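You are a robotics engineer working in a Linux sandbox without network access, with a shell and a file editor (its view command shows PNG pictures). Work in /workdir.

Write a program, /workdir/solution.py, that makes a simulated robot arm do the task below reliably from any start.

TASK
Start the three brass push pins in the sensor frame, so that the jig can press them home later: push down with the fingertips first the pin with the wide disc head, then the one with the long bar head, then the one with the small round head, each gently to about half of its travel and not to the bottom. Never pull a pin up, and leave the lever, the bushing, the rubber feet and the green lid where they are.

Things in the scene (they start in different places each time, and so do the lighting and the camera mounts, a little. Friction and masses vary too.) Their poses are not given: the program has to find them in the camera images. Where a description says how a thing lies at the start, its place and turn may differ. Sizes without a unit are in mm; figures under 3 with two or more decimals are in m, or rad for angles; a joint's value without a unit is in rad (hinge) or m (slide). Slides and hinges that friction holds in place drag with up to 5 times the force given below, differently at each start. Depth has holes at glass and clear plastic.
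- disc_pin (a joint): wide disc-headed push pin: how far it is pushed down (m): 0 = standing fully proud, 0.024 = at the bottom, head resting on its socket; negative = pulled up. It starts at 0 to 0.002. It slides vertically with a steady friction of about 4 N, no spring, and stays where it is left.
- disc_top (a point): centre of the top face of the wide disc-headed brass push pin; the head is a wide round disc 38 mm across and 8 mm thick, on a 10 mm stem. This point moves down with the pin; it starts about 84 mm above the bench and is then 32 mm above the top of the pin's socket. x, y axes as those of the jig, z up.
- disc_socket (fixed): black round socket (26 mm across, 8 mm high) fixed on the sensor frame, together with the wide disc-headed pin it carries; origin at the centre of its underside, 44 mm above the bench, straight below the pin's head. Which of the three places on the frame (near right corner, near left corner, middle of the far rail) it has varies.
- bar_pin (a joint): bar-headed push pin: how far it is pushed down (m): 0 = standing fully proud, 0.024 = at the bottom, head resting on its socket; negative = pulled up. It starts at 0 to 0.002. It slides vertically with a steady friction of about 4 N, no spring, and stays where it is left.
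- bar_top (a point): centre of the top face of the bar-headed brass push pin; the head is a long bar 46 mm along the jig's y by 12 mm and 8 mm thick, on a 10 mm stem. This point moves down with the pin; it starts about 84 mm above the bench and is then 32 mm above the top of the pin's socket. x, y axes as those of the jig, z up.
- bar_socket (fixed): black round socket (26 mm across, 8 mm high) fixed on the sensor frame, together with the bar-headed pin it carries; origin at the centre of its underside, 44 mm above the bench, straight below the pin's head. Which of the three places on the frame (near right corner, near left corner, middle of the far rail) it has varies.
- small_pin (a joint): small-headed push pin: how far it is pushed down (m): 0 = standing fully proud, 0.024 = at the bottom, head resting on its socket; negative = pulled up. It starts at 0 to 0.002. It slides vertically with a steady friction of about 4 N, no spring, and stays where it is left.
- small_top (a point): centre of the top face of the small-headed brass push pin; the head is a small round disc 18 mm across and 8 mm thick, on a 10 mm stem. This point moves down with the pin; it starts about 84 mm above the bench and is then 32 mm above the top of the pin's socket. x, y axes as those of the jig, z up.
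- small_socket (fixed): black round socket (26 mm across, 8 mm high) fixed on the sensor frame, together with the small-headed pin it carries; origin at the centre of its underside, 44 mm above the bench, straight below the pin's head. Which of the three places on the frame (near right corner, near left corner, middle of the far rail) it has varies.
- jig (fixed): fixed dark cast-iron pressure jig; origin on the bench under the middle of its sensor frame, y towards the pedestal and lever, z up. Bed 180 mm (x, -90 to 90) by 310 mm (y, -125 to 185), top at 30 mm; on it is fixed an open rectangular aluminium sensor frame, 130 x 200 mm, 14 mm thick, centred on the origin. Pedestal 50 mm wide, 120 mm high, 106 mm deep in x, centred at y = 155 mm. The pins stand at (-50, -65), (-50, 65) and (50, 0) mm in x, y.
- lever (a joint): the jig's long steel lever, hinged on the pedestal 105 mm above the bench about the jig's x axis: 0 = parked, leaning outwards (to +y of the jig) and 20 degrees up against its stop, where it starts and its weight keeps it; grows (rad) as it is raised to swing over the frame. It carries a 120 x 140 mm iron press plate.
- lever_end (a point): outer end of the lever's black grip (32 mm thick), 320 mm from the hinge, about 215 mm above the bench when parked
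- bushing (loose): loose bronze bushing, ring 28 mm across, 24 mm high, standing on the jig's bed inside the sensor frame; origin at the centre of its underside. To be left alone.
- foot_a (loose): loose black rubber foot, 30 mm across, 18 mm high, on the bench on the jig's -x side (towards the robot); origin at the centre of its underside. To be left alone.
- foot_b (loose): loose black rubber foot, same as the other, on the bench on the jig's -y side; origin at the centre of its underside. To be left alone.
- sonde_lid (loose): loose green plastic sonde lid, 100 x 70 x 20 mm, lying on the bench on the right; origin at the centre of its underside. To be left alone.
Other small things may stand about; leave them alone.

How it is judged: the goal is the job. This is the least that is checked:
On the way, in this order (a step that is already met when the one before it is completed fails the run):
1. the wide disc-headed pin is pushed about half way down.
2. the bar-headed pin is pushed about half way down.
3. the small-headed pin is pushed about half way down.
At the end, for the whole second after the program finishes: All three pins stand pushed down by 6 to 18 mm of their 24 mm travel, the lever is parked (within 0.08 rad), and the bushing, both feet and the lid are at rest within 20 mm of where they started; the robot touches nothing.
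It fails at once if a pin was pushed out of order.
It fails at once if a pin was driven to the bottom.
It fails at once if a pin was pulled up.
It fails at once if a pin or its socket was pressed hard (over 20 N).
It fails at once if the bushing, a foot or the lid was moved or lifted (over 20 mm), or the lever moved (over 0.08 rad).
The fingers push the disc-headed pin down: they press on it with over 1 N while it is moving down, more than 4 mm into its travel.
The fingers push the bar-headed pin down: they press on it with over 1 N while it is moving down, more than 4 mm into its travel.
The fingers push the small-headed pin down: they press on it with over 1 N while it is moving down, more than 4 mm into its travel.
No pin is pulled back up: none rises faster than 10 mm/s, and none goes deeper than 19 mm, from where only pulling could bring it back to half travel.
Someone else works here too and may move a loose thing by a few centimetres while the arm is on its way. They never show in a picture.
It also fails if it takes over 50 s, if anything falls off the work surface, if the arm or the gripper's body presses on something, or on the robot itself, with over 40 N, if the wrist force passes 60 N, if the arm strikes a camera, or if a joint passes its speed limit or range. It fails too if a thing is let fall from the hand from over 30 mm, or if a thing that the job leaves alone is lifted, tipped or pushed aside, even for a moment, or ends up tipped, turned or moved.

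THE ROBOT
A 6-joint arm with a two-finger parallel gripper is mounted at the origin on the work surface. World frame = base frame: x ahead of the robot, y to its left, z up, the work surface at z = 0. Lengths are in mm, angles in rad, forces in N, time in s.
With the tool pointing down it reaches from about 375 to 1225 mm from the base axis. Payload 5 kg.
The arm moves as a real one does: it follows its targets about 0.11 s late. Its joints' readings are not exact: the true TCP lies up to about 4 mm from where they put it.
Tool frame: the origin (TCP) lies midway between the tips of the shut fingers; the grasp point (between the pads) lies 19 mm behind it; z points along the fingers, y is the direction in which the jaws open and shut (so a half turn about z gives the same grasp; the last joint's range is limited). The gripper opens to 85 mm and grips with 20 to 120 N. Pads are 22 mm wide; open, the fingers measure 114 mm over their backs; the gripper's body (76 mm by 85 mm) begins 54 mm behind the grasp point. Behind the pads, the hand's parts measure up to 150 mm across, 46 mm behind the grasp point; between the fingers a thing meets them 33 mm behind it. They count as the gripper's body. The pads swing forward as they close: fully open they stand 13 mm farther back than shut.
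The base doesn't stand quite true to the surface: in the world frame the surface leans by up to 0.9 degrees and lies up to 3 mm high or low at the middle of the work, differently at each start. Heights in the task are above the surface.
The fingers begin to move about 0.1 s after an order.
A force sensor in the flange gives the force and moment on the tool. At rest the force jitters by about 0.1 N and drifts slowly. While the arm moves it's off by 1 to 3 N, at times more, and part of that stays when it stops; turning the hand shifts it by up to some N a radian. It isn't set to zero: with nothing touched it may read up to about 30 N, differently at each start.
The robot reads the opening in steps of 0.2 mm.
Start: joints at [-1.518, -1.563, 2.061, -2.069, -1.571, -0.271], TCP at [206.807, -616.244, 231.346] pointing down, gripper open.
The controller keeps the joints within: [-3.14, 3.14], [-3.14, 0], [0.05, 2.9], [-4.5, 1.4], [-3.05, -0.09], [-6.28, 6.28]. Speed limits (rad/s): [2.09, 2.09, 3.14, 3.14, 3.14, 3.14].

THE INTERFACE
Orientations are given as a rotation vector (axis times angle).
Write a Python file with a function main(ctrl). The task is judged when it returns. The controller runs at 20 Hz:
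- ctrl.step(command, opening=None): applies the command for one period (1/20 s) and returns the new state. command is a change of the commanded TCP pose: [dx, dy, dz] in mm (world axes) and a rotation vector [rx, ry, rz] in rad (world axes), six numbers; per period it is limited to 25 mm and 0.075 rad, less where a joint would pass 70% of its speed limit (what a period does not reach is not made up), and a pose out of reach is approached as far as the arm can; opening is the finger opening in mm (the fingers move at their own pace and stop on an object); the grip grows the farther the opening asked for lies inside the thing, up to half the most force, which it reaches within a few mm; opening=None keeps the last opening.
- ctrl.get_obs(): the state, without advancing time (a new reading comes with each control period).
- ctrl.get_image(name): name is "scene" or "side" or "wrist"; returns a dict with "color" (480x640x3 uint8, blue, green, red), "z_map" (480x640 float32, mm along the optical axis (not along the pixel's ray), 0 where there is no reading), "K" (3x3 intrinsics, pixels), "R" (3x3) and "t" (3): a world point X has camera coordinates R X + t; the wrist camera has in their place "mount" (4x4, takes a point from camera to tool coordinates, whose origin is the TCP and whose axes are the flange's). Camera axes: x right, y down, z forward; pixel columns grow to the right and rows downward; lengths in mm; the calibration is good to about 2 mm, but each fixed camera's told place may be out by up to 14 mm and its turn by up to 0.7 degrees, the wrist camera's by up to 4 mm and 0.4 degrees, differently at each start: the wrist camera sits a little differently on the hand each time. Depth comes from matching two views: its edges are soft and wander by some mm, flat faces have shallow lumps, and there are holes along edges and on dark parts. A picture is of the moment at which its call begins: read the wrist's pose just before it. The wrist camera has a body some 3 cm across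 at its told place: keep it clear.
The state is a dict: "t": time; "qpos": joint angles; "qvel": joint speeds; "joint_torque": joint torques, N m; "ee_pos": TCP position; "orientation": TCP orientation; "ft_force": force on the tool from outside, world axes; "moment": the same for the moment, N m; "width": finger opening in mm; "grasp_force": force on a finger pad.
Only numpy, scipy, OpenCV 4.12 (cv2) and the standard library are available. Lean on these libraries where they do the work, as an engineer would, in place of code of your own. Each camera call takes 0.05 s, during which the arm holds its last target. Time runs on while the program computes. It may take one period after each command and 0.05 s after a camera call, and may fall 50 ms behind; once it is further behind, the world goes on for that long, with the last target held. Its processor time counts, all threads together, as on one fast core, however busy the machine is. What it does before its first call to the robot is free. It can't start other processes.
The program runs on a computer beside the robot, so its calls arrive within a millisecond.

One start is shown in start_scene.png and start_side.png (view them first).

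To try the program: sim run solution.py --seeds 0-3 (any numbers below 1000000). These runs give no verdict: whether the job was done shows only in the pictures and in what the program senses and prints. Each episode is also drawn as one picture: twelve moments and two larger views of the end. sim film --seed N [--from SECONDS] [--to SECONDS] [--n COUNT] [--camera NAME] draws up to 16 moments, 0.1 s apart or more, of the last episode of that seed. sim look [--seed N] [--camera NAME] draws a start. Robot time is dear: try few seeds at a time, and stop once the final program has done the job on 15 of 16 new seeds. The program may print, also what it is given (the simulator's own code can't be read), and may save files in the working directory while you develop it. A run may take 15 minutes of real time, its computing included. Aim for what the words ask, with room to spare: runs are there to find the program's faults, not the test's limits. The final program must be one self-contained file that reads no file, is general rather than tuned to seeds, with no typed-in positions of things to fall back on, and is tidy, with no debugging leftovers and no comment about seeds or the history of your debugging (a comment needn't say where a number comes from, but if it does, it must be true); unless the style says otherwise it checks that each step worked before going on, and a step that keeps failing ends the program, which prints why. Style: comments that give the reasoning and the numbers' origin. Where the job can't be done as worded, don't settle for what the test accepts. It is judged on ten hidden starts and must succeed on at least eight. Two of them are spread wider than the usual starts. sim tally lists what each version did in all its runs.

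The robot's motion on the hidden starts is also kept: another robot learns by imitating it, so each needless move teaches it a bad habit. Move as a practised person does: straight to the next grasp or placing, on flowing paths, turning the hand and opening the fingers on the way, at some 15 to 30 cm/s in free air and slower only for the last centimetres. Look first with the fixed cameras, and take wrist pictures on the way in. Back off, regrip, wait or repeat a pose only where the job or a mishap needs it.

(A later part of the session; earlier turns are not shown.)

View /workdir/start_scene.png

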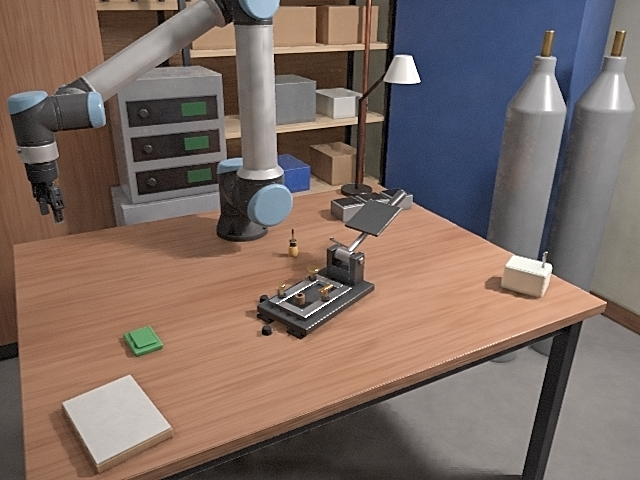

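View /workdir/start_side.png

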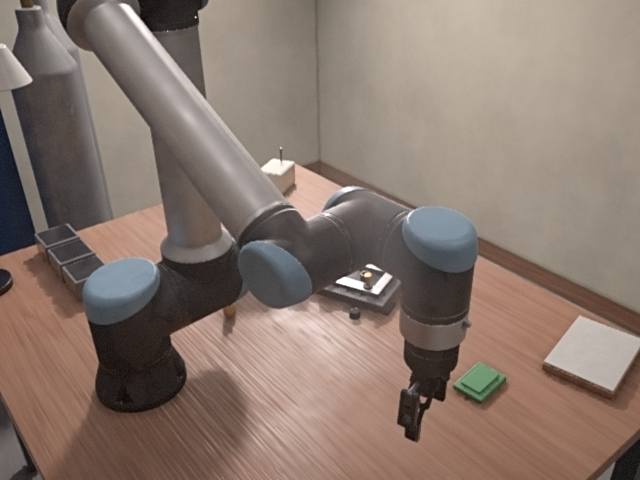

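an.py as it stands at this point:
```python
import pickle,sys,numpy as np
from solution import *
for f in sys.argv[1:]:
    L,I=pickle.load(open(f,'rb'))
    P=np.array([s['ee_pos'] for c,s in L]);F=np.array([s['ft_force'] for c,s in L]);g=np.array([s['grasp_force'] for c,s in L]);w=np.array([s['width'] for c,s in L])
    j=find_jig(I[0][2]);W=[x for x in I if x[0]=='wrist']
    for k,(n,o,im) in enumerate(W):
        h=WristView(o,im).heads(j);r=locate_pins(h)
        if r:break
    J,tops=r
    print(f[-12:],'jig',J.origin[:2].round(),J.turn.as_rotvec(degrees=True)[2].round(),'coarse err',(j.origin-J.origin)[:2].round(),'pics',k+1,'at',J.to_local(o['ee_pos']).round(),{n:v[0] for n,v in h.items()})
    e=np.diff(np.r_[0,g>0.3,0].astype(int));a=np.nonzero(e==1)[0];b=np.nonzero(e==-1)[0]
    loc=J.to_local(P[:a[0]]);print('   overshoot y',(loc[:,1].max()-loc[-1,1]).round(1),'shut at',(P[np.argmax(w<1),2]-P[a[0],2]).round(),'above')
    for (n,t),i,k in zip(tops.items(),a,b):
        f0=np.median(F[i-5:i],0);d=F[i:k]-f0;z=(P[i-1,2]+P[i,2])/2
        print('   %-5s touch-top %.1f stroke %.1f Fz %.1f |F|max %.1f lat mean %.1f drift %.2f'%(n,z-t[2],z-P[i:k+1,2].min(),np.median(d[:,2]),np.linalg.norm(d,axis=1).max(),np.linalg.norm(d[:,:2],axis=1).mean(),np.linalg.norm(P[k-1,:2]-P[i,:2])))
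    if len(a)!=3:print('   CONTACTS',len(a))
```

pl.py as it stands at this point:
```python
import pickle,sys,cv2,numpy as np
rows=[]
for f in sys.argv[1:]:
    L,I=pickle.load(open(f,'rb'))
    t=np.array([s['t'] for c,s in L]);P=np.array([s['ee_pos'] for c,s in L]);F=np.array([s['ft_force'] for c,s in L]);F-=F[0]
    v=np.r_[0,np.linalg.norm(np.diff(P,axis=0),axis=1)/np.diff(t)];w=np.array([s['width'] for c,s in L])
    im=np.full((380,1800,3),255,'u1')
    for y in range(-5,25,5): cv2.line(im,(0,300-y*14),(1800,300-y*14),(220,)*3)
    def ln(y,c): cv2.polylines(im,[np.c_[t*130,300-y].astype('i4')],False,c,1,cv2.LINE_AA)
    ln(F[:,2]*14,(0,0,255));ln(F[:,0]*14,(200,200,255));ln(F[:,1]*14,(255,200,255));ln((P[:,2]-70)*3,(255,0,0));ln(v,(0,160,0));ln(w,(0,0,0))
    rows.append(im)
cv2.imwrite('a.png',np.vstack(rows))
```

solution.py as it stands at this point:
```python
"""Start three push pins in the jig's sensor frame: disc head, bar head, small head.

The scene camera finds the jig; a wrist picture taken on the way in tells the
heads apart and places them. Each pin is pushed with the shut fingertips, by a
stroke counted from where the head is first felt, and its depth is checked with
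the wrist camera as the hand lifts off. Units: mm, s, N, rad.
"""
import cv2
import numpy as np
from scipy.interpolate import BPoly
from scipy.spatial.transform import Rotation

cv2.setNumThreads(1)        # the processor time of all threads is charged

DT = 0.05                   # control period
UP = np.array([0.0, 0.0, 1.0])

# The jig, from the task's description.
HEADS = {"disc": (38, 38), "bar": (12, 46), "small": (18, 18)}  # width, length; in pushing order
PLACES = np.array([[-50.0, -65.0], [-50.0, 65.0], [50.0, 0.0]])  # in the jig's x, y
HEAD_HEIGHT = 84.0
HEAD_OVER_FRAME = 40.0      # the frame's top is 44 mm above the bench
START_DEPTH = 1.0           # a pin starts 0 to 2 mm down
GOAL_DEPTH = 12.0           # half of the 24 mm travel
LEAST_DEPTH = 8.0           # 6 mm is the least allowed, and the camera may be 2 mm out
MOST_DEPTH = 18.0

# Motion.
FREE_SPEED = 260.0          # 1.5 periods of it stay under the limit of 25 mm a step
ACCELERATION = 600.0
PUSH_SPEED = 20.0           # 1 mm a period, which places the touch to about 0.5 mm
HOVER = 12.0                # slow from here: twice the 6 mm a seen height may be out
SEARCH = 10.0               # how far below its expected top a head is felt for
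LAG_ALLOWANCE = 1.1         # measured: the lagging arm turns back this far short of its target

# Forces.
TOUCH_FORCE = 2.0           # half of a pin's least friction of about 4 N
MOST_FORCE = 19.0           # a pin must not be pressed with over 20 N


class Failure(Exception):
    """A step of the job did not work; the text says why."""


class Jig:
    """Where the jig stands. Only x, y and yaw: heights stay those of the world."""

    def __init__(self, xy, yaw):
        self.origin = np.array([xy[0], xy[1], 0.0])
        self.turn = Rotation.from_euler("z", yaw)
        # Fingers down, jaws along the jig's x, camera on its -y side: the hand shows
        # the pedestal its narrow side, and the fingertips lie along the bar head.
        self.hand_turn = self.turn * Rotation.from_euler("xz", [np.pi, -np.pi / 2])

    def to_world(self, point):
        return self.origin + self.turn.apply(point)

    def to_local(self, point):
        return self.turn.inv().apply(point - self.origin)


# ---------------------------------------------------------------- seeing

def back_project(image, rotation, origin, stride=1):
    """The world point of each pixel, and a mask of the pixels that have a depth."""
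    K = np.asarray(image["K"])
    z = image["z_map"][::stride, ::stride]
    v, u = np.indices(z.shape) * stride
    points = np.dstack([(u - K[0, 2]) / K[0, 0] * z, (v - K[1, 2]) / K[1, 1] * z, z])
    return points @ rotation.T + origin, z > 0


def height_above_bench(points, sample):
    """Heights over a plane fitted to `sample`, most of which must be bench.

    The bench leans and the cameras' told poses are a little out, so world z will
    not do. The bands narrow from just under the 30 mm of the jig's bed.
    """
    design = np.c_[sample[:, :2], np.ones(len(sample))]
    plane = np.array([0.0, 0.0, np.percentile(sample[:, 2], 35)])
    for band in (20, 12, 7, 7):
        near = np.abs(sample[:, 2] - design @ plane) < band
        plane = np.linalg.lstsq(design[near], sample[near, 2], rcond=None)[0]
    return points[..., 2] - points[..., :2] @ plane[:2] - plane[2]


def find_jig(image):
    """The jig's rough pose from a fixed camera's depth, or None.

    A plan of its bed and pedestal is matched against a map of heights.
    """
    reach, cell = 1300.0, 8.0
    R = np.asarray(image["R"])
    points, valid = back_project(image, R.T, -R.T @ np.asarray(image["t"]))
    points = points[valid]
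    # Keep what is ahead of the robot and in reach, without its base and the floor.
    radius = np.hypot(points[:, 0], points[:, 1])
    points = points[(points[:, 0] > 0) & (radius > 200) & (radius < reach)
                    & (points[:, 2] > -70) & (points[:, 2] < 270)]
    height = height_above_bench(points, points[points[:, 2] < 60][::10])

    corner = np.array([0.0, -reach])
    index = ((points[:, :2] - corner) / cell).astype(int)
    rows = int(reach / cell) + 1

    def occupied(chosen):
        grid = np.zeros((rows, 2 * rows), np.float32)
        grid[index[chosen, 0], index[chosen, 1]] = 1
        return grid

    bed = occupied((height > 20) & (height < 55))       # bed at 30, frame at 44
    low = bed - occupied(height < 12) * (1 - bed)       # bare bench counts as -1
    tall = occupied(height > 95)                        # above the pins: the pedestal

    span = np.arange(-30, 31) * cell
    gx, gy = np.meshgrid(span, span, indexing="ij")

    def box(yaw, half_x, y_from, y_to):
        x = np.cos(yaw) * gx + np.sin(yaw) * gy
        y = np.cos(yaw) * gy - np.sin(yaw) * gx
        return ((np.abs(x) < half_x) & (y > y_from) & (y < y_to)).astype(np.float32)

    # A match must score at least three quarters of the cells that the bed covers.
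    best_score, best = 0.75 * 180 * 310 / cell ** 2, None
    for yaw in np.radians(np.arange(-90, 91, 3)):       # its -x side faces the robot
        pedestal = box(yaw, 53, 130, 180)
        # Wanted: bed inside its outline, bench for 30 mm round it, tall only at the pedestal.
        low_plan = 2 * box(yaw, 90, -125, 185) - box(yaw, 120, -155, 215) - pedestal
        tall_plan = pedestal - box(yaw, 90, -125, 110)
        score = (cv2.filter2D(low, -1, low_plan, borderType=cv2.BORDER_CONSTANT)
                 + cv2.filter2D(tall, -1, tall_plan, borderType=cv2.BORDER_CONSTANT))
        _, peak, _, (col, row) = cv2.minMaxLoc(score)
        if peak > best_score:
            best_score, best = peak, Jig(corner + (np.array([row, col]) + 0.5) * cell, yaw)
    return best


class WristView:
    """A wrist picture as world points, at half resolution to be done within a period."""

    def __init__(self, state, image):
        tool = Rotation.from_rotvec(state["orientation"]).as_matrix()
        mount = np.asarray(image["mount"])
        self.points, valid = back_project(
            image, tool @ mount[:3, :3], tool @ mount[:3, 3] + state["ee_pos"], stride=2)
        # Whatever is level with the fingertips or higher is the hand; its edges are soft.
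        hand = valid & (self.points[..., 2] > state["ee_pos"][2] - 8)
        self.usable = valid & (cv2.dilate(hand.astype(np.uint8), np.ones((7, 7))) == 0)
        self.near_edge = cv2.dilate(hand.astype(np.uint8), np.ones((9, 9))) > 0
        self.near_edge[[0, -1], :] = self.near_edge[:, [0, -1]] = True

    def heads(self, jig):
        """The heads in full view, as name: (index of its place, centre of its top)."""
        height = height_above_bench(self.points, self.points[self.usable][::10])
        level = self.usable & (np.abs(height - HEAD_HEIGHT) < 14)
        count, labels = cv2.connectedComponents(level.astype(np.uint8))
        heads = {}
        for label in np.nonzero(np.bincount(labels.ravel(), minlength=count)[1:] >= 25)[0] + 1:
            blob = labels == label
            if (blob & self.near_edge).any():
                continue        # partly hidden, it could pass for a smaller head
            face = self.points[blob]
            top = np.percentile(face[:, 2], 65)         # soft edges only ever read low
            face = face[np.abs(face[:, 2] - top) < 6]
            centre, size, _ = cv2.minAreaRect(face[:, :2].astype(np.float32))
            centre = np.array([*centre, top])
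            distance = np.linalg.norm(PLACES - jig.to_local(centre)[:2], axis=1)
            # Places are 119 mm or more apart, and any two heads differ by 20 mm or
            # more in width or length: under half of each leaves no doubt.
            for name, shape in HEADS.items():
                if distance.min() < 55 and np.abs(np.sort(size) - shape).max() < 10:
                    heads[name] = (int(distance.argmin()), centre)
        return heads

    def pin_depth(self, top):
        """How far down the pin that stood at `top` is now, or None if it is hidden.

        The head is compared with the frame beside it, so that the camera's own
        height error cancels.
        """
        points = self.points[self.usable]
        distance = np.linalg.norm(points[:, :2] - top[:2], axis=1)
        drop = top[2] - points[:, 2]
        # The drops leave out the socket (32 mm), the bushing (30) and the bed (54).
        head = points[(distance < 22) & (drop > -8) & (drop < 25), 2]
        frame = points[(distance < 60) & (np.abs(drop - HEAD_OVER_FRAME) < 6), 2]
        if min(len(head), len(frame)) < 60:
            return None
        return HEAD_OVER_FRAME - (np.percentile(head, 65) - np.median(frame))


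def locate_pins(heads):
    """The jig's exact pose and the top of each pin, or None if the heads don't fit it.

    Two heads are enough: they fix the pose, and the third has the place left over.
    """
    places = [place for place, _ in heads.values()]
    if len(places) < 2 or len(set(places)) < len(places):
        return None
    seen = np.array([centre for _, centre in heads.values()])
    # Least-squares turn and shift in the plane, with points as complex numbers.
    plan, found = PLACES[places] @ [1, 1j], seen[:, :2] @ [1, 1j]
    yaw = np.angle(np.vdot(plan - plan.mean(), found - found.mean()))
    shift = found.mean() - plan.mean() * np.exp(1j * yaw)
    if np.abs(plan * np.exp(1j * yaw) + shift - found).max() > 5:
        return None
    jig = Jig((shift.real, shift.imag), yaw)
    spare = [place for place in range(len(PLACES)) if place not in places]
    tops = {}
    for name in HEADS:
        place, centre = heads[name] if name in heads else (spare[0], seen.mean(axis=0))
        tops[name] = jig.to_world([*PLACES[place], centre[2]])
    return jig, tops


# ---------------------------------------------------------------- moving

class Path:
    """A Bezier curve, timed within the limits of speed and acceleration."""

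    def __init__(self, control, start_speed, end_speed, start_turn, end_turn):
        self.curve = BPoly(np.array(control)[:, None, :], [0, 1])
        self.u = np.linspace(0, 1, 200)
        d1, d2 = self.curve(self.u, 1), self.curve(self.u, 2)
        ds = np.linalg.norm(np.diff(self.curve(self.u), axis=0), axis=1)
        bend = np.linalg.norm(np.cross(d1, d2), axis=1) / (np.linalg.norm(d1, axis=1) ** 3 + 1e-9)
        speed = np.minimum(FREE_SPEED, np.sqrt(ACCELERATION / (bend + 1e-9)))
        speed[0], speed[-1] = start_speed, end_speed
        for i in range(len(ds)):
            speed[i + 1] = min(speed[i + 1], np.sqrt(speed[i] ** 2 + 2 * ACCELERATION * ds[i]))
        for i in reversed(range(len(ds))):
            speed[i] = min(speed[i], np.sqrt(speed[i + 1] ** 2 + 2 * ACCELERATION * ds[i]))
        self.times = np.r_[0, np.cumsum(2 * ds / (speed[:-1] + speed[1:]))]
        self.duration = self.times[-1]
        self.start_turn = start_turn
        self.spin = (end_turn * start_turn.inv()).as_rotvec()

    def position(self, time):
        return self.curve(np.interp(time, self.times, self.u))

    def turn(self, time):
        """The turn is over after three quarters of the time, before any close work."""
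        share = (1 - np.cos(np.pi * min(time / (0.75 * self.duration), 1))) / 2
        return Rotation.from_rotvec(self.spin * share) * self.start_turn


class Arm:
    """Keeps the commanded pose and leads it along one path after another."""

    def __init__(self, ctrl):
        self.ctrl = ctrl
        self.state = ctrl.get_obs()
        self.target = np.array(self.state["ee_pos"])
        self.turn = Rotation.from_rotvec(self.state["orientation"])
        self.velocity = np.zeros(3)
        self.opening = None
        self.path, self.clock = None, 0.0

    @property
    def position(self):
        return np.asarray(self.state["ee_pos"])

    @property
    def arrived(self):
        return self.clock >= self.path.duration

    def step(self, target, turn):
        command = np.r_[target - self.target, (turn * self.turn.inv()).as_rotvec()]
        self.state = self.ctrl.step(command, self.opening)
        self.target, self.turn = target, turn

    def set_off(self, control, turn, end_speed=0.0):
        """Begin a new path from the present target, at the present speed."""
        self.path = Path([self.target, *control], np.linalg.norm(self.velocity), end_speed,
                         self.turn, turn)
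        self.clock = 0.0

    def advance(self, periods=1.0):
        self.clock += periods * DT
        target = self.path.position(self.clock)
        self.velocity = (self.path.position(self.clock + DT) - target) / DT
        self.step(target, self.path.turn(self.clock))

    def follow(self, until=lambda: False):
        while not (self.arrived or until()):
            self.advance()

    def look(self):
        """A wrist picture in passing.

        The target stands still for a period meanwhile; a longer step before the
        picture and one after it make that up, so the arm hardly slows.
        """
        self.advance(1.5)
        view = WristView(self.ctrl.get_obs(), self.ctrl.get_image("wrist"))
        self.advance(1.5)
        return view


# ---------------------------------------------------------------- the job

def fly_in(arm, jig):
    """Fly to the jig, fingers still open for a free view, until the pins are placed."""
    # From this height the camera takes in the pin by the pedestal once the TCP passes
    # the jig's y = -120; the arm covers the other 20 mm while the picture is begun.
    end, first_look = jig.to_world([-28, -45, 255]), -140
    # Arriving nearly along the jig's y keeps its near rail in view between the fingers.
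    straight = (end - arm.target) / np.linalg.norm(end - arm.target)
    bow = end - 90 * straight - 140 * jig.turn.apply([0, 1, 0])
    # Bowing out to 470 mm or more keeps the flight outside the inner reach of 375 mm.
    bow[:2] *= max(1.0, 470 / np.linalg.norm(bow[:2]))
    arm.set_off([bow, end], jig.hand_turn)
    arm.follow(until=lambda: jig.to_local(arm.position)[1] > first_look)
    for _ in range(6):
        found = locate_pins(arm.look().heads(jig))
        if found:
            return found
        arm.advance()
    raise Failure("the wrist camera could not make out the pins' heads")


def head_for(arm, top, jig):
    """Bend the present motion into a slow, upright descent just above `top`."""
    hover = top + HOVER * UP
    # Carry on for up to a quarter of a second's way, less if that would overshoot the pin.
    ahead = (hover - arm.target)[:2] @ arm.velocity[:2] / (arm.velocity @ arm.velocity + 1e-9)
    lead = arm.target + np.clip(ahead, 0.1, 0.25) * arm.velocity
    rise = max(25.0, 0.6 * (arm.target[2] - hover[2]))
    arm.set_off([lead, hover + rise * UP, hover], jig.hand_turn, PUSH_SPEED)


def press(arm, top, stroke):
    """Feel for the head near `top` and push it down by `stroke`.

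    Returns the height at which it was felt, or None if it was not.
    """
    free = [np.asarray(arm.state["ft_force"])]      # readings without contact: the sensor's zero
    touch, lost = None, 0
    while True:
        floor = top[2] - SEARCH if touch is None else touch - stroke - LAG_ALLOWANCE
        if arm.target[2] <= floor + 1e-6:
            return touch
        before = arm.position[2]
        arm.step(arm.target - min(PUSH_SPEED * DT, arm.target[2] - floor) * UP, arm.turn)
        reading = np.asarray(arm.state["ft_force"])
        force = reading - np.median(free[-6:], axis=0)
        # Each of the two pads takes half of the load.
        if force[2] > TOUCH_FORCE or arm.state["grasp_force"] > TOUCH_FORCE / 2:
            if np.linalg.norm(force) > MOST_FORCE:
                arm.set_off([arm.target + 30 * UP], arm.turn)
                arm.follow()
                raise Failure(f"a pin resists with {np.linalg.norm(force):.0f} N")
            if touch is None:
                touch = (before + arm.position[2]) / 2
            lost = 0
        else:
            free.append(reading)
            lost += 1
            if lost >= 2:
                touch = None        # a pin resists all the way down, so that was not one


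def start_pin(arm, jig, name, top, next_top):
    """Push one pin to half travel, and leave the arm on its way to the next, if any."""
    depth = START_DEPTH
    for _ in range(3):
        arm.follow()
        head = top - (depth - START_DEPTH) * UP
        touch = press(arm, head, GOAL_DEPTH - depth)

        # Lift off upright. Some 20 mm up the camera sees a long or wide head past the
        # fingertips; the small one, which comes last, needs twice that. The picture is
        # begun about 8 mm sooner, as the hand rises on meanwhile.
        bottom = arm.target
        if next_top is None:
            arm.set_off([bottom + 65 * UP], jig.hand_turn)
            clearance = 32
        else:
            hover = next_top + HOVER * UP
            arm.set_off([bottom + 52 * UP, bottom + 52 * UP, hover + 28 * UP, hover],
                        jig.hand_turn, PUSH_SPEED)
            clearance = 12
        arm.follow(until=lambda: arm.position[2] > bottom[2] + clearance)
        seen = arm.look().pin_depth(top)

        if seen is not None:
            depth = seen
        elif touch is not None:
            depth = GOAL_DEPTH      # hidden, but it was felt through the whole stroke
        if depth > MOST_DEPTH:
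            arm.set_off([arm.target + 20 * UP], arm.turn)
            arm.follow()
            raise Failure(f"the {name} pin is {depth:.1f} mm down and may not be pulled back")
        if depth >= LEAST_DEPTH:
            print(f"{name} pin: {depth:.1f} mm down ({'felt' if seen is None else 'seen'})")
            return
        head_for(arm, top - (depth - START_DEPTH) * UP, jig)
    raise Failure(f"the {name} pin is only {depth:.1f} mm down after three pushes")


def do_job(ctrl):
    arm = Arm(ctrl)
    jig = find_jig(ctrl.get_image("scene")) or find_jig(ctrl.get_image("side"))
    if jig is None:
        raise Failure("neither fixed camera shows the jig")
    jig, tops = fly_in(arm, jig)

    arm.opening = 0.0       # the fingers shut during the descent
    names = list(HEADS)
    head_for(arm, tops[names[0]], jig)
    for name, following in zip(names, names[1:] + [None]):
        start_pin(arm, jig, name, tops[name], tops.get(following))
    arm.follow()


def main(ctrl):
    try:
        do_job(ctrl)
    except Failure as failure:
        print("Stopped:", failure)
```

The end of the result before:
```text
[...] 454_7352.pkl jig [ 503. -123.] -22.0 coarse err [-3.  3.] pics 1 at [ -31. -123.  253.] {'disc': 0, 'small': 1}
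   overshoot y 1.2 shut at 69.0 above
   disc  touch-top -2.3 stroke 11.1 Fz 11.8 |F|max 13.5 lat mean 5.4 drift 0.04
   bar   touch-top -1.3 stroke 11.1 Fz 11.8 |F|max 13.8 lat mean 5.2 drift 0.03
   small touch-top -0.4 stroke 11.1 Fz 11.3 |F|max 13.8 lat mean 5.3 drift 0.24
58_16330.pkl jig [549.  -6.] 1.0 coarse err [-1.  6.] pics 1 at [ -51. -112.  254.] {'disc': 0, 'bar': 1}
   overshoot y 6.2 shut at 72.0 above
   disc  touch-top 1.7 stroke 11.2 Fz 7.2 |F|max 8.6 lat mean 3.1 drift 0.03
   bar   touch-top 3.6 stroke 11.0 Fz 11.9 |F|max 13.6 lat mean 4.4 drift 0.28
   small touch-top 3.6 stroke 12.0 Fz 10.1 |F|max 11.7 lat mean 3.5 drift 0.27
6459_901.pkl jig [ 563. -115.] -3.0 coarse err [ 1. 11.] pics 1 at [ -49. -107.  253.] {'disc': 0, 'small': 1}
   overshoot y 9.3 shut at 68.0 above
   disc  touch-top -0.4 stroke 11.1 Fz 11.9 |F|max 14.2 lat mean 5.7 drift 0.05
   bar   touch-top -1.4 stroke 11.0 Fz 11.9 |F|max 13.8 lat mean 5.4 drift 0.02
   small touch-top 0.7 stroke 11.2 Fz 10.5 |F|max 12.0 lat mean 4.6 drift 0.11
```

```bash
cd /workdir; python3 - <<'E'
s=open('solution.py').read()
def r(a,b):
    global s
    assert s.count(a)==1,a
    s=s.replace(a,b)
r('''        self.path, self.clock = None, 0.0
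''','''        self.path, self.clock = None, 0.0
        self.owed = 0.0         # periods of travel that the next step makes up
''')
r('''        self.clock += periods * DT
''','''        self.clock += (periods + self.owed) * DT
        self.owed = 0.0
''')
r('''        view = WristView(self.ctrl.get_obs(), self.ctrl.get_image("wrist"))
        self.advance(1.5)
        return view
''','''        self.owed = 0.5
        return WristView(self.ctrl.get_obs(), self.ctrl.get_image("wrist"))
''')
open('solution.py','w').write(s)
E
mv d/run_* old; cat solution.py wrap.py > dev.py; sim run dev.py --seeds 300-307 | grep -v -e drawn -e printed -e d/run; python3 an.py d/run_*; python3 pl.py $(ls d/run_* | head -4)
```

View /workdir/a.png

```text
seed 300: ran (12.18 s, 0.33 s of it while the program computed)
  peaks (forces smoothed over 0.04 s; joint_speed as a share of its limit): {'wrist_N': 13.06, 'joint_speed': 0.32}
    disc pin: 11.4 mm down (seen)
    bar pin: 11.2 mm down (seen)
    small pin: 12.3 mm down (seen)
seed 301: ran (11.39 s, 0.29 s of it while the program computed)
  peaks (forces smoothed over 0.04 s; joint_speed as a share of its limit): {'wrist_N': 13.42, 'joint_speed': 0.24}
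    disc pin: 11.9 mm down (seen)
    bar pin: 11.4 mm down (seen)
    small pin: 11.2 mm down (seen)
seed 302: ran (11.89 s, 0.34 s of it while the program computed)
  peaks (forces smoothed over 0.04 s; joint_speed as a share of its limit): {'wrist_N': 12.92, 'joint_speed': 0.27}
    disc pin: 12.9 mm down (seen)
    bar pin: 12.5 mm down (seen)
    small pin: 12.3 mm down (seen)
seed 303: ran (11.67 s, 0.32 s of it while the program computed)
  peaks (forces smoothed over 0.04 s; joint_speed as a share of its limit): {'wrist_N': 13.21, 'joint_speed': 0.26}
    disc pin: 12.9 mm down (seen)
    bar pin: 11.9 mm down (seen)
    small pin: 11.7 mm down (seen)
seed 304: ran (11.49 s, 0.29 s of it while the program computed)
  peaks (forces smoothed over 0.04 s; joint_speed as a share of its limit): {'wrist_N': 13.28, 'joint_speed': 0.29}
    disc pin: 11.5 mm down (seen)
    bar pin: 11.9 mm down (seen)
    small pin: 10.7 mm down (seen)
seed 305: ran (11.87 s, 0.33 s of it while the program computed)
  peaks (forces smoothed over 0.04 s; joint_speed as a share of its limit): {'wrist_N': 10.37, 'joint_speed': 0.26}
    disc pin: 12.3 mm down (seen)
    bar pin: 11.2 mm down (seen)
    small pin: 12.7 mm down (seen)
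seed 306: ran (11.12 s, 0.32 s of it while the program computed)
  peaks (forces smoothed over 0.04 s; joint_speed as a share of its limit): {'wrist_N': 13.44, 'joint_speed': 0.26}
    disc pin: 11.7 mm down (seen)
    bar pin: 11.3 mm down (seen)
    small pin: 11.5 mm down (seen)
seed 307: ran (12.32 s, 0.32 s of it while the program computed)
  peaks (forces smoothed over 0.04 s; joint_speed as a share of its limit): {'wrist_N': 13.67, 'joint_speed': 0.25}
    disc pin: 12.2 mm down (seen)
    bar pin: 12.0 mm down (seen)
    small pin: 11.0 mm down (seen)
8 run
514_7075.pkl jig [ 505. -109.] -7.0 coarse err [11.  5.] pics 1 at [ -32. -112.  253.] {'small': 0, 'bar': 1}
   overshoot y 0.1 shut at 80.0 above
   disc  touch-top -1.3 stroke 11.1 Fz 10.7 |F|max 12.2 lat mean 4.2 drift 0.04
   bar   touch-top -1.4 stroke 11.1 Fz 12.1 |F|max 13.7 lat mean 5.1 drift 0.09
   small touch-top -1.4 stroke 11.3 Fz 6.0 |F|max 7.1 lat mean 2.3 drift 0.09
15_16550.pkl jig [484. -15.] -3.0 coarse err [8. 7.] pics 1 at [ -36. -118.  253.] {'bar': 0, 'disc': 1}
   overshoot y 0.0 shut at 91.0 above
   disc  touch-top -1.4 stroke 11.2 Fz 8.5 |F|max 9.6 lat mean 3.5 drift 0.04
   bar   touch-top -1.3 stroke 11.2 Fz 11.8 |F|max 13.4 lat mean 5.2 drift 0.06
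   small touch-top -1.3 stroke 11.1 Fz 11.9 |F|max 13.5 lat mean 4.9 drift 0.02
515_1972.pkl jig [ 581. -190.] -6.0 coarse err [15. 14.] pics 1 at [ -39. -106.  253.] {'disc': 0, 'bar': 1}
   overshoot y 2.2 shut at 68.0 above
   disc  touch-top 0.6 stroke 11.3 Fz 6.2 |F|max 7.6 lat mean 3.4 drift 0.11
   bar   touch-top 1.6 stroke 11.3 Fz 4.9 |F|max 6.1 lat mean 2.7 drift 0.06
   small touch-top 0.6 stroke 11.0 Fz 11.6 |F|max 13.6 lat mean 5.3 drift 0.13
518_7628.pkl jig [ 555. -172.] -9.0 coarse err [ 9. -4.] pics 2 at [-30. -93. 254.] {'disc': 0, 'bar': 1}
   overshoot y 4.0 shut at 67.0 above
   disc  touch-top -1.3 stroke 11.1 Fz 11.3 |F|max 13.3 lat mean 5.6 drift 0.05
   bar   touch-top -0.4 stroke 11.3 Fz 6.6 |F|max 8.0 lat mean 3.1 drift 0.06
   small touch-top 0.6 stroke 11.3 Fz 5.1 |F|max 5.8 lat mean 1.8 drift 0.06
530_6713.pkl jig [488. -70.] -9.0 coarse err [  4. -10.] pics 2 at [ -25. -101.  254.] {'bar': 0, 'small': 1}
   overshoot y 0.0 shut at 76.0 above
   disc  touch-top 1.6 stroke 11.3 Fz 7.1 |F|max 8.8 lat mean 3.3 drift 0.08
   bar   touch-top 1.6 stroke 11.2 Fz 12.0 |F|max 14.0 lat mean 5.2 drift 0.04
   small touch-top 2.6 stroke 11.2 Fz 11.9 |F|max 13.8 lat mean 5.6 drift 0.07
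31_15277.pkl jig [ 563. -131.] -2.0 coarse err [-7. 11.] pics 1 at [ -59. -118.  253.] {'small': 0, 'bar': 1}
   overshoot y 0.1 shut at 90.0 above
   disc  touch-top -1.4 stroke 11.3 Fz 6.1 |F|max 7.2 lat mean 2.9 drift 0.09
   bar   touch-top -0.4 stroke 11.2 Fz 9.0 |F|max 10.7 lat mean 4.4 drift 0.11
   small touch-top -1.4 stroke 11.3 Fz 6.7 |F|max 7.8 lat mean 2.6 drift 0.12
531_8223.pkl jig [ 465. -155.] -6.0 coarse err [ -5. -13.] pics 1 at [ -47. -139.  253.] {'disc': 0, 'small': 1}
   overshoot y 0.1 shut at 66.0 above
   disc  touch-top -0.4 stroke 11.3 Fz 7.2 |F|max 8.8 lat mean 4.1 drift 0.16
   bar   touch-top 0.6 stroke 11.2 Fz 9.7 |F|max 11.4 lat mean 4.2 drift 0.10
   small touch-top 1.6 stroke 11.2 Fz 11.9 |F|max 13.6 lat mean 5.3 drift 0.08
35_10046.pkl jig [635.  29.] 14.0 coarse err [-7. 11.] pics 1 at [ -67. -108.  253.] {'bar': 0, 'small': 1}
   overshoot y 0.1 shut at 84.0 above
   disc  touch-top -0.4 stroke 11.0 Fz 11.5 |F|max 13.6 lat mean 6.0 drift 0.08
   bar   touch-top 0.6 stroke 11.1 Fz 11.7 |F|max 13.6 lat mean 5.4 drift 0.11
   small touch-top 1.6 stroke 11.3 Fz 5.4 |F|max 6.5 lat mean 2.7 drift 0.05
```

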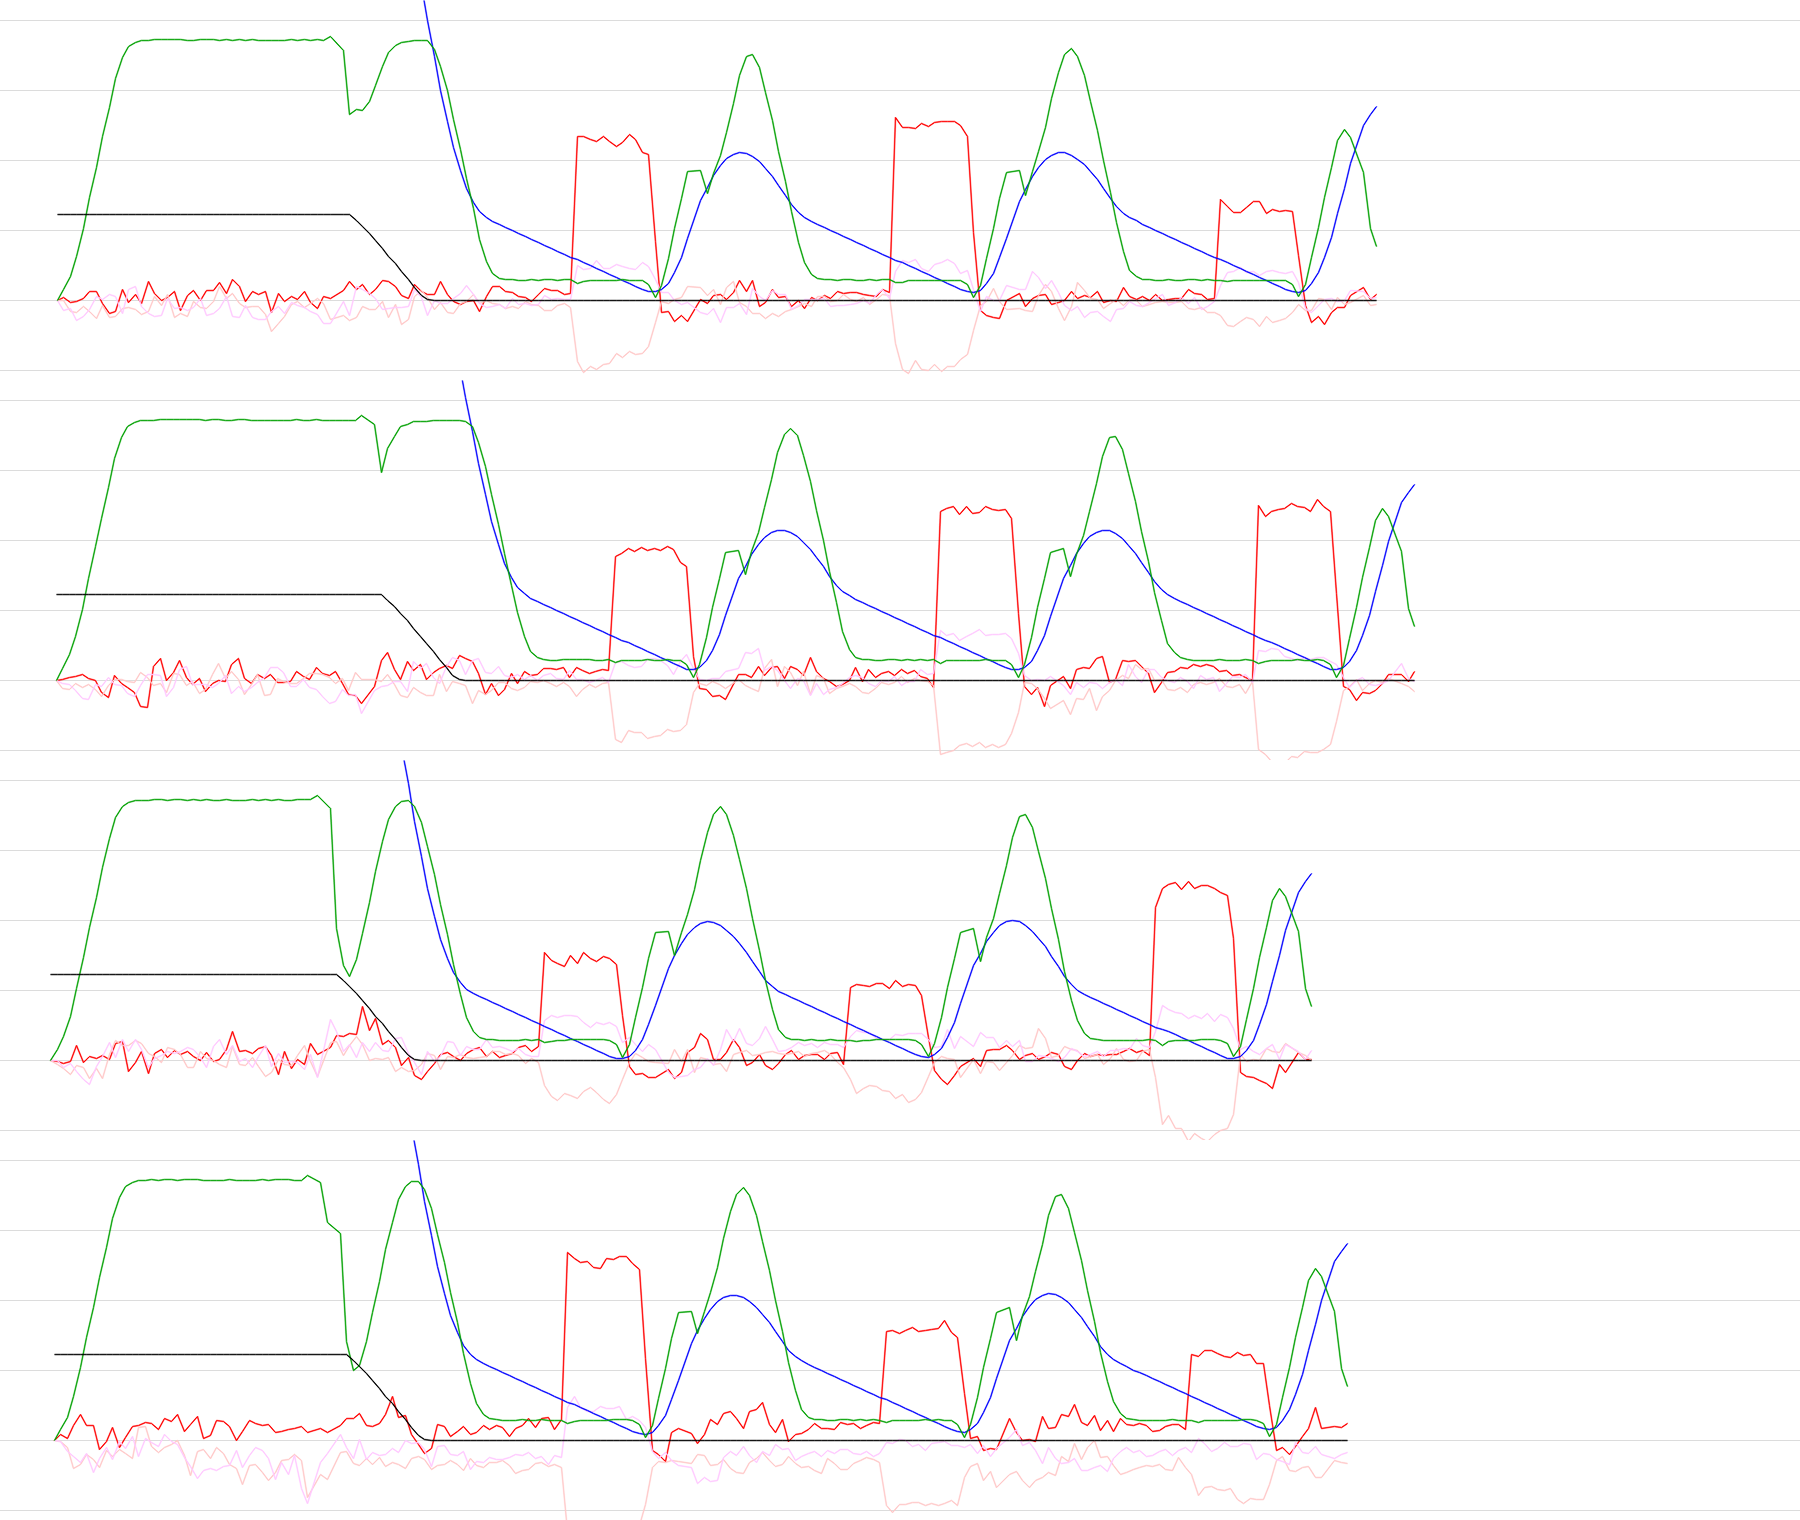

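```bash
cd /workdir; sim run solution.py --seeds 308-315 | grep -v printed; sim tally; sed -n '/^class Arm/,$p' solution.py
```

```text
seed 308: ran (11.51 s, 0.31 s of it while the program computed)
  peaks (forces smoothed over 0.04 s; joint_speed as a share of its limit): {'wrist_N': 12.87, 'joint_speed': 0.25}
    disc pin: 12.3 mm down (seen)
    bar pin: 12.6 mm down (seen)
    small pin: 12.0 mm down (seen)
seed 309: ran (11.77 s, 0.27 s of it while the program computed)
  peaks (forces smoothed over 0.04 s; joint_speed as a share of its limit): {'wrist_N': 13.34, 'joint_speed': 0.24}
    disc pin: 10.7 mm down (seen)
    bar pin: 11.4 mm down (seen)
    small pin: 12.2 mm down (seen)
seed 310: ran (12.21 s, 0.31 s of it while the program computed)
  peaks (forces smoothed over 0.04 s; joint_speed as a share of its limit): {'wrist_N': 13.3, 'joint_speed': 0.28}
    disc pin: 11.9 mm down (seen)
    bar pin: 12.2 mm down (seen)
    small pin: 11.3 mm down (seen)
seed 311: ran (11.55 s, 0.35 s of it while the program computed)
  peaks (forces smoothed over 0.04 s; joint_speed as a share of its limit): {'wrist_N': 13.09, 'joint_speed': 0.25}
    disc pin: 12.0 mm down (seen)
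    bar pin: 11.0 mm down (seen)
    small pin: 12.3 mm down (seen)
seed 312: ran (12.21 s, 0.31 s of it while the program computed)
  peaks (forces smoothed over 0.04 s; joint_speed as a share of its limit): {'wrist_N': 13.43, 'joint_speed': 0.28}
    disc pin: 13.0 mm down (seen)
    bar pin: 11.8 mm down (seen)
    small pin: 12.3 mm down (seen)
seed 313: ran (11.81 s, 0.31 s of it while the program computed)
  peaks (forces smoothed over 0.04 s; joint_speed as a share of its limit): {'wrist_N': 12.85, 'joint_speed': 0.25}
    disc pin: 12.0 mm down (seen)
    bar pin: 12.5 mm down (seen)
    small pin: 11.5 mm down (seen)
seed 314: ran (12.11 s, 0.31 s of it while the program computed)
  peaks (forces smoothed over 0.04 s; joint_speed as a share of its limit): {'wrist_N': 13.03, 'joint_speed': 0.26}
    disc pin: 12.5 mm down (seen)
    bar pin: 12.3 mm down (seen)
    small pin: 11.9 mm down (seen)
seed 315: ran (12.3 s, 0.3 s of it while the program computed)
  peaks (forces smoothed over 0.04 s; joint_speed as a share of its limit): {'wrist_N': 13.33, 'joint_speed': 0.25}
    disc pin: 12.4 mm down (seen)
    bar pin: 11.4 mm down (seen)
    small pin: 13.1 mm down (seen)
seed 308 drawn, picture: /workdir/pics/film_50_308.png
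seed 309 drawn, picture: /workdir/pics/film_50_309.png
seed 310 drawn, picture: /workdir/pics/film_50_310.png
seed 311 drawn, picture: /workdir/pics/film_50_311.png
seed 312 drawn, picture: /workdir/pics/film_50_312.png
seed 313 drawn, picture: /workdir/pics/film_50_313.png
seed 314 drawn, picture: /workdir/pics/film_50_314.png
seed 315 drawn, picture: /workdir/pics/film_50_315.png
8 run
version 1, cap.py: 6 runs, on seeds 0-5; peak wrist force 0 N, highest fall 0 mm, largest shift of a thing to be left alone 0 mm
version 2, cap2.py: 3 runs, on seeds 0-2; peak wrist force 2 N, highest fall 0 mm, largest shift of a thing to be left alone 0 mm
version 3, dev.py: 4 runs, on seeds 0-3; peak wrist force 13 N, highest fall 0 mm, largest shift of a thing to be left alone 0 mm
version 4, dev.py: 4 runs, on seeds 1-4; peak wrist force 13 N, highest fall 0 mm, largest shift of a thing to be left alone 0 mm
version 5, retry.py: 1 runs, on seeds 3; peak wrist force 13 N, highest fall 0 mm, largest shift of a thing to be left alone 0 mm
version 6, dev.py: 8 runs, on seeds 100-107; peak wrist force 13 N, highest fall 0 mm, largest shift of a thing to be left alone 0 mm
version 7, dev.py: 8 runs, on seeds 200-207; peak wrist force 13 N, highest fall 0 mm, largest shift of a thing to be left alone 0 mm
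version 8, dev.py: 8 runs, on seeds 300-307; peak wrist force 14 N, highest fall 0 mm, largest shift of a thing to be left alone 0 mm
version 9, solution.py as it stands: 8 runs, on seeds 308-315; peak wrist force 13 N, highest fall 0 mm, largest shift of a thing to be left alone 0 mm
class Arm:
    """Keeps the commanded pose and leads it along one path after another."""

    def __init__(self, ctrl):
        self.ctrl = ctrl
        self.state = ctrl.get_obs()
        self.target = np.array(self.state["ee_pos"])
        self.turn = Rotation.from_rotvec(self.state["orientation"])
        self.velocity = np.zeros(3)
        self.opening = None
        self.path, self.clock = None, 0.0
        self.owed = 0.0         # periods of travel that the next step makes up

    @property
    def position(self):
        return np.asarray(self.state["ee_pos"])

    @property
    def arrived(self):
        return self.clock >= self.path.duration

    def step(self, target, turn):
        command = np.r_[target - self.target, (turn * self.turn.inv()).as_rotvec()]
        self.state = self.ctrl.step(command, self.opening)
        self.target, self.turn = target, turn

    def set_off(self, control, turn, end_speed=0.0):
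        """Begin a new path from the present target, at the present speed."""
        self.path = Path([self.target, *control], np.linalg.norm(self.velocity), end_speed,
                         self.turn, turn)
        self.clock = 0.0

    def advance(self, periods=1.0):
        self.clock += (periods + self.owed) * DT
        self.owed = 0.0
        target = self.path.position(self.clock)
        self.velocity = (self.path.position(self.clock + DT) - target) / DT
        self.step(target, self.path.turn(self.clock))

    def follow(self, until=lambda: False):
        while not (self.arrived or until()):
            self.advance()

    def look(self):
        """A wrist picture in passing.

        The target stands still for a period meanwhile; a longer step before the
        picture and one after it make that up, so the arm hardly slows.
        """
        self.advance(1.5)
        self.owed = 0.5
        return WristView(self.ctrl.get_obs(), self.ctrl.get_image("wrist"))


# ---------------------------------------------------------------- the job

def fly_in(arm, jig):
    """Fly to the jig, fingers still open for a free view, until the pins are placed."""
    # From this height the camera takes in the pin by the pedestal once the TCP passes
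    # the jig's y = -120; the arm covers the other 20 mm while the picture is begun.
    end, first_look = jig.to_world([-28, -45, 255]), -140
    # Arriving nearly along the jig's y keeps its near rail in view between the fingers.
    straight = (end - arm.target) / np.linalg.norm(end - arm.target)
    bow = end - 90 * straight - 140 * jig.turn.apply([0, 1, 0])
    # Bowing out to 470 mm or more keeps the flight outside the inner reach of 375 mm.
    bow[:2] *= max(1.0, 470 / np.linalg.norm(bow[:2]))
    arm.set_off([bow, end], jig.hand_turn)
    arm.follow(until=lambda: jig.to_local(arm.position)[1] > first_look)
    for _ in range(6):
        found = locate_pins(arm.look().heads(jig))
        if found:
            return found
        arm.advance()
    raise Failure("the wrist camera could not make out the pins' heads")


def head_for(arm, top, jig):
    """Bend the present motion into a slow, upright descent just above `top`."""
    hover = top + HOVER * UP
    # Carry on for up to a quarter of a second's way, less if that would overshoot the pin.
    ahead = (hover - arm.target)[:2] @ arm.velocity[:2] / (arm.velocity @ arm.velocity + 1e-9)
    lead = arm.target + np.clip(ahead, 0.1, 0.25) * arm.velocity
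    rise = max(25.0, 0.6 * (arm.target[2] - hover[2]))
    arm.set_off([lead, hover + rise * UP, hover], jig.hand_turn, PUSH_SPEED)


def press(arm, top, stroke):
    """Feel for the head near `top` and push it down by `stroke`.

    Returns the height at which it was felt, or None if it was not.
    """
    free = [np.asarray(arm.state["ft_force"])]      # readings without contact: the sensor's zero
    touch, lost = None, 0
    while True:
        floor = top[2] - SEARCH if touch is None else touch - stroke - LAG_ALLOWANCE
        if arm.target[2] <= floor + 1e-6:
            return touch
        before = arm.position[2]
        arm.step(arm.target - min(PUSH_SPEED * DT, arm.target[2] - floor) * UP, arm.turn)
        reading = np.asarray(arm.state["ft_force"])
        force = reading - np.median(free[-6:], axis=0)
        # Each of the two pads takes half of the load.
        if force[2] > TOUCH_FORCE or arm.state["grasp_force"] > TOUCH_FORCE / 2:
            if np.linalg.norm(force) > MOST_FORCE:
                arm.set_off([arm.target + 30 * UP], arm.turn)
                arm.follow()
                raise Failure(f"a pin resists with {np.linalg.norm(force):.0f} N")
            if touch is None:
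                touch = (before + arm.position[2]) / 2
            lost = 0
        else:
            free.append(reading)
            lost += 1
            if lost >= 2:
                touch = None        # a pin resists all the way down, so that was not one


def start_pin(arm, jig, name, top, next_top):
    """Push one pin to half travel, and leave the arm on its way to the next, if any."""
    depth = START_DEPTH
    for _ in range(3):
        arm.follow()
        head = top - (depth - START_DEPTH) * UP
        touch = press(arm, head, GOAL_DEPTH - depth)

        # Lift off upright. Some 20 mm up the camera sees a long or wide head past the
        # fingertips; the small one, which comes last, needs twice that. The picture is
        # begun about 8 mm sooner, as the hand rises on meanwhile.
        bottom = arm.target
        if next_top is None:
            arm.set_off([bottom + 65 * UP], jig.hand_turn)
            clearance = 32
        else:
            hover = next_top + HOVER * UP
            arm.set_off([bottom + 52 * UP, bottom + 52 * UP, hover + 28 * UP, hover],
                        jig.hand_turn, PUSH_SPEED)
            clearance = 12
        arm.follow(until=lambda: arm.position[2] > bottom[2] + clearance)
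        seen = arm.look().pin_depth(top)

        if seen is not None:
            depth = seen
        elif touch is not None:
            depth = GOAL_DEPTH      # hidden, but it was felt through the whole stroke
        if depth > MOST_DEPTH:
            arm.set_off([arm.target + 20 * UP], arm.turn)
            arm.follow()
            raise Failure(f"the {name} pin is {depth:.1f} mm down and may not be pulled back")
        if depth >= LEAST_DEPTH:
            print(f"{name} pin: {depth:.1f} mm down ({'felt' if seen is None else 'seen'})")
            return
        head_for(arm, top - (depth - START_DEPTH) * UP, jig)
    raise Failure(f"the {name} pin is only {depth:.1f} mm down after three pushes")


def do_job(ctrl):
    arm = Arm(ctrl)
    jig = find_jig(ctrl.get_image("scene")) or find_jig(ctrl.get_image("side"))
    if jig is None:
        raise Failure("neither fixed camera shows the jig")
    jig, tops = fly_in(arm, jig)

    arm.opening = 0.0       # the fingers shut during the descent
    names = list(HEADS)
    head_for(arm, tops[names[0]], jig)
    for name, following in zip(names, names[1:] + [None]):
        start_pin(arm, jig, name, tops[name], tops.get(following))
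    arm.follow()


def main(ctrl):
    try:
        do_job(ctrl)
    except Failure as failure:
        print("Stopped:", failure)
```

View /workdir/pics/film_50_312.png

```bash
cd /workdir; rm -rf old d __pycache__ a.png b.png cap.py cap2.py coarse.py v.py v2.py v3.py pl.py an.py dev.py retry.py wrap.py; ls
```

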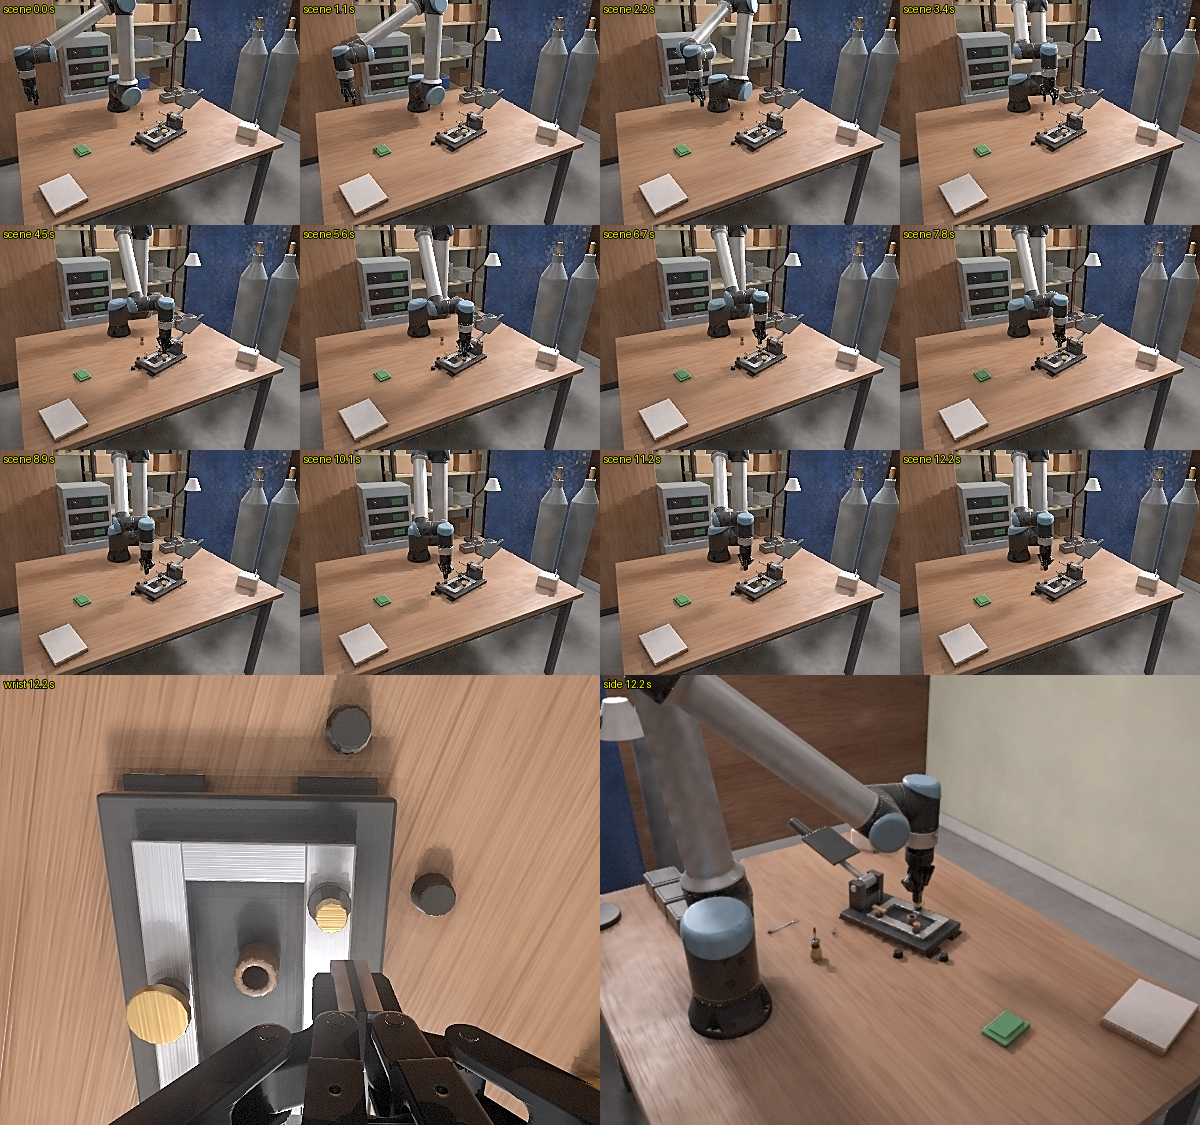

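```text
pics
solution.py
start_scene.png
start_side.png
```

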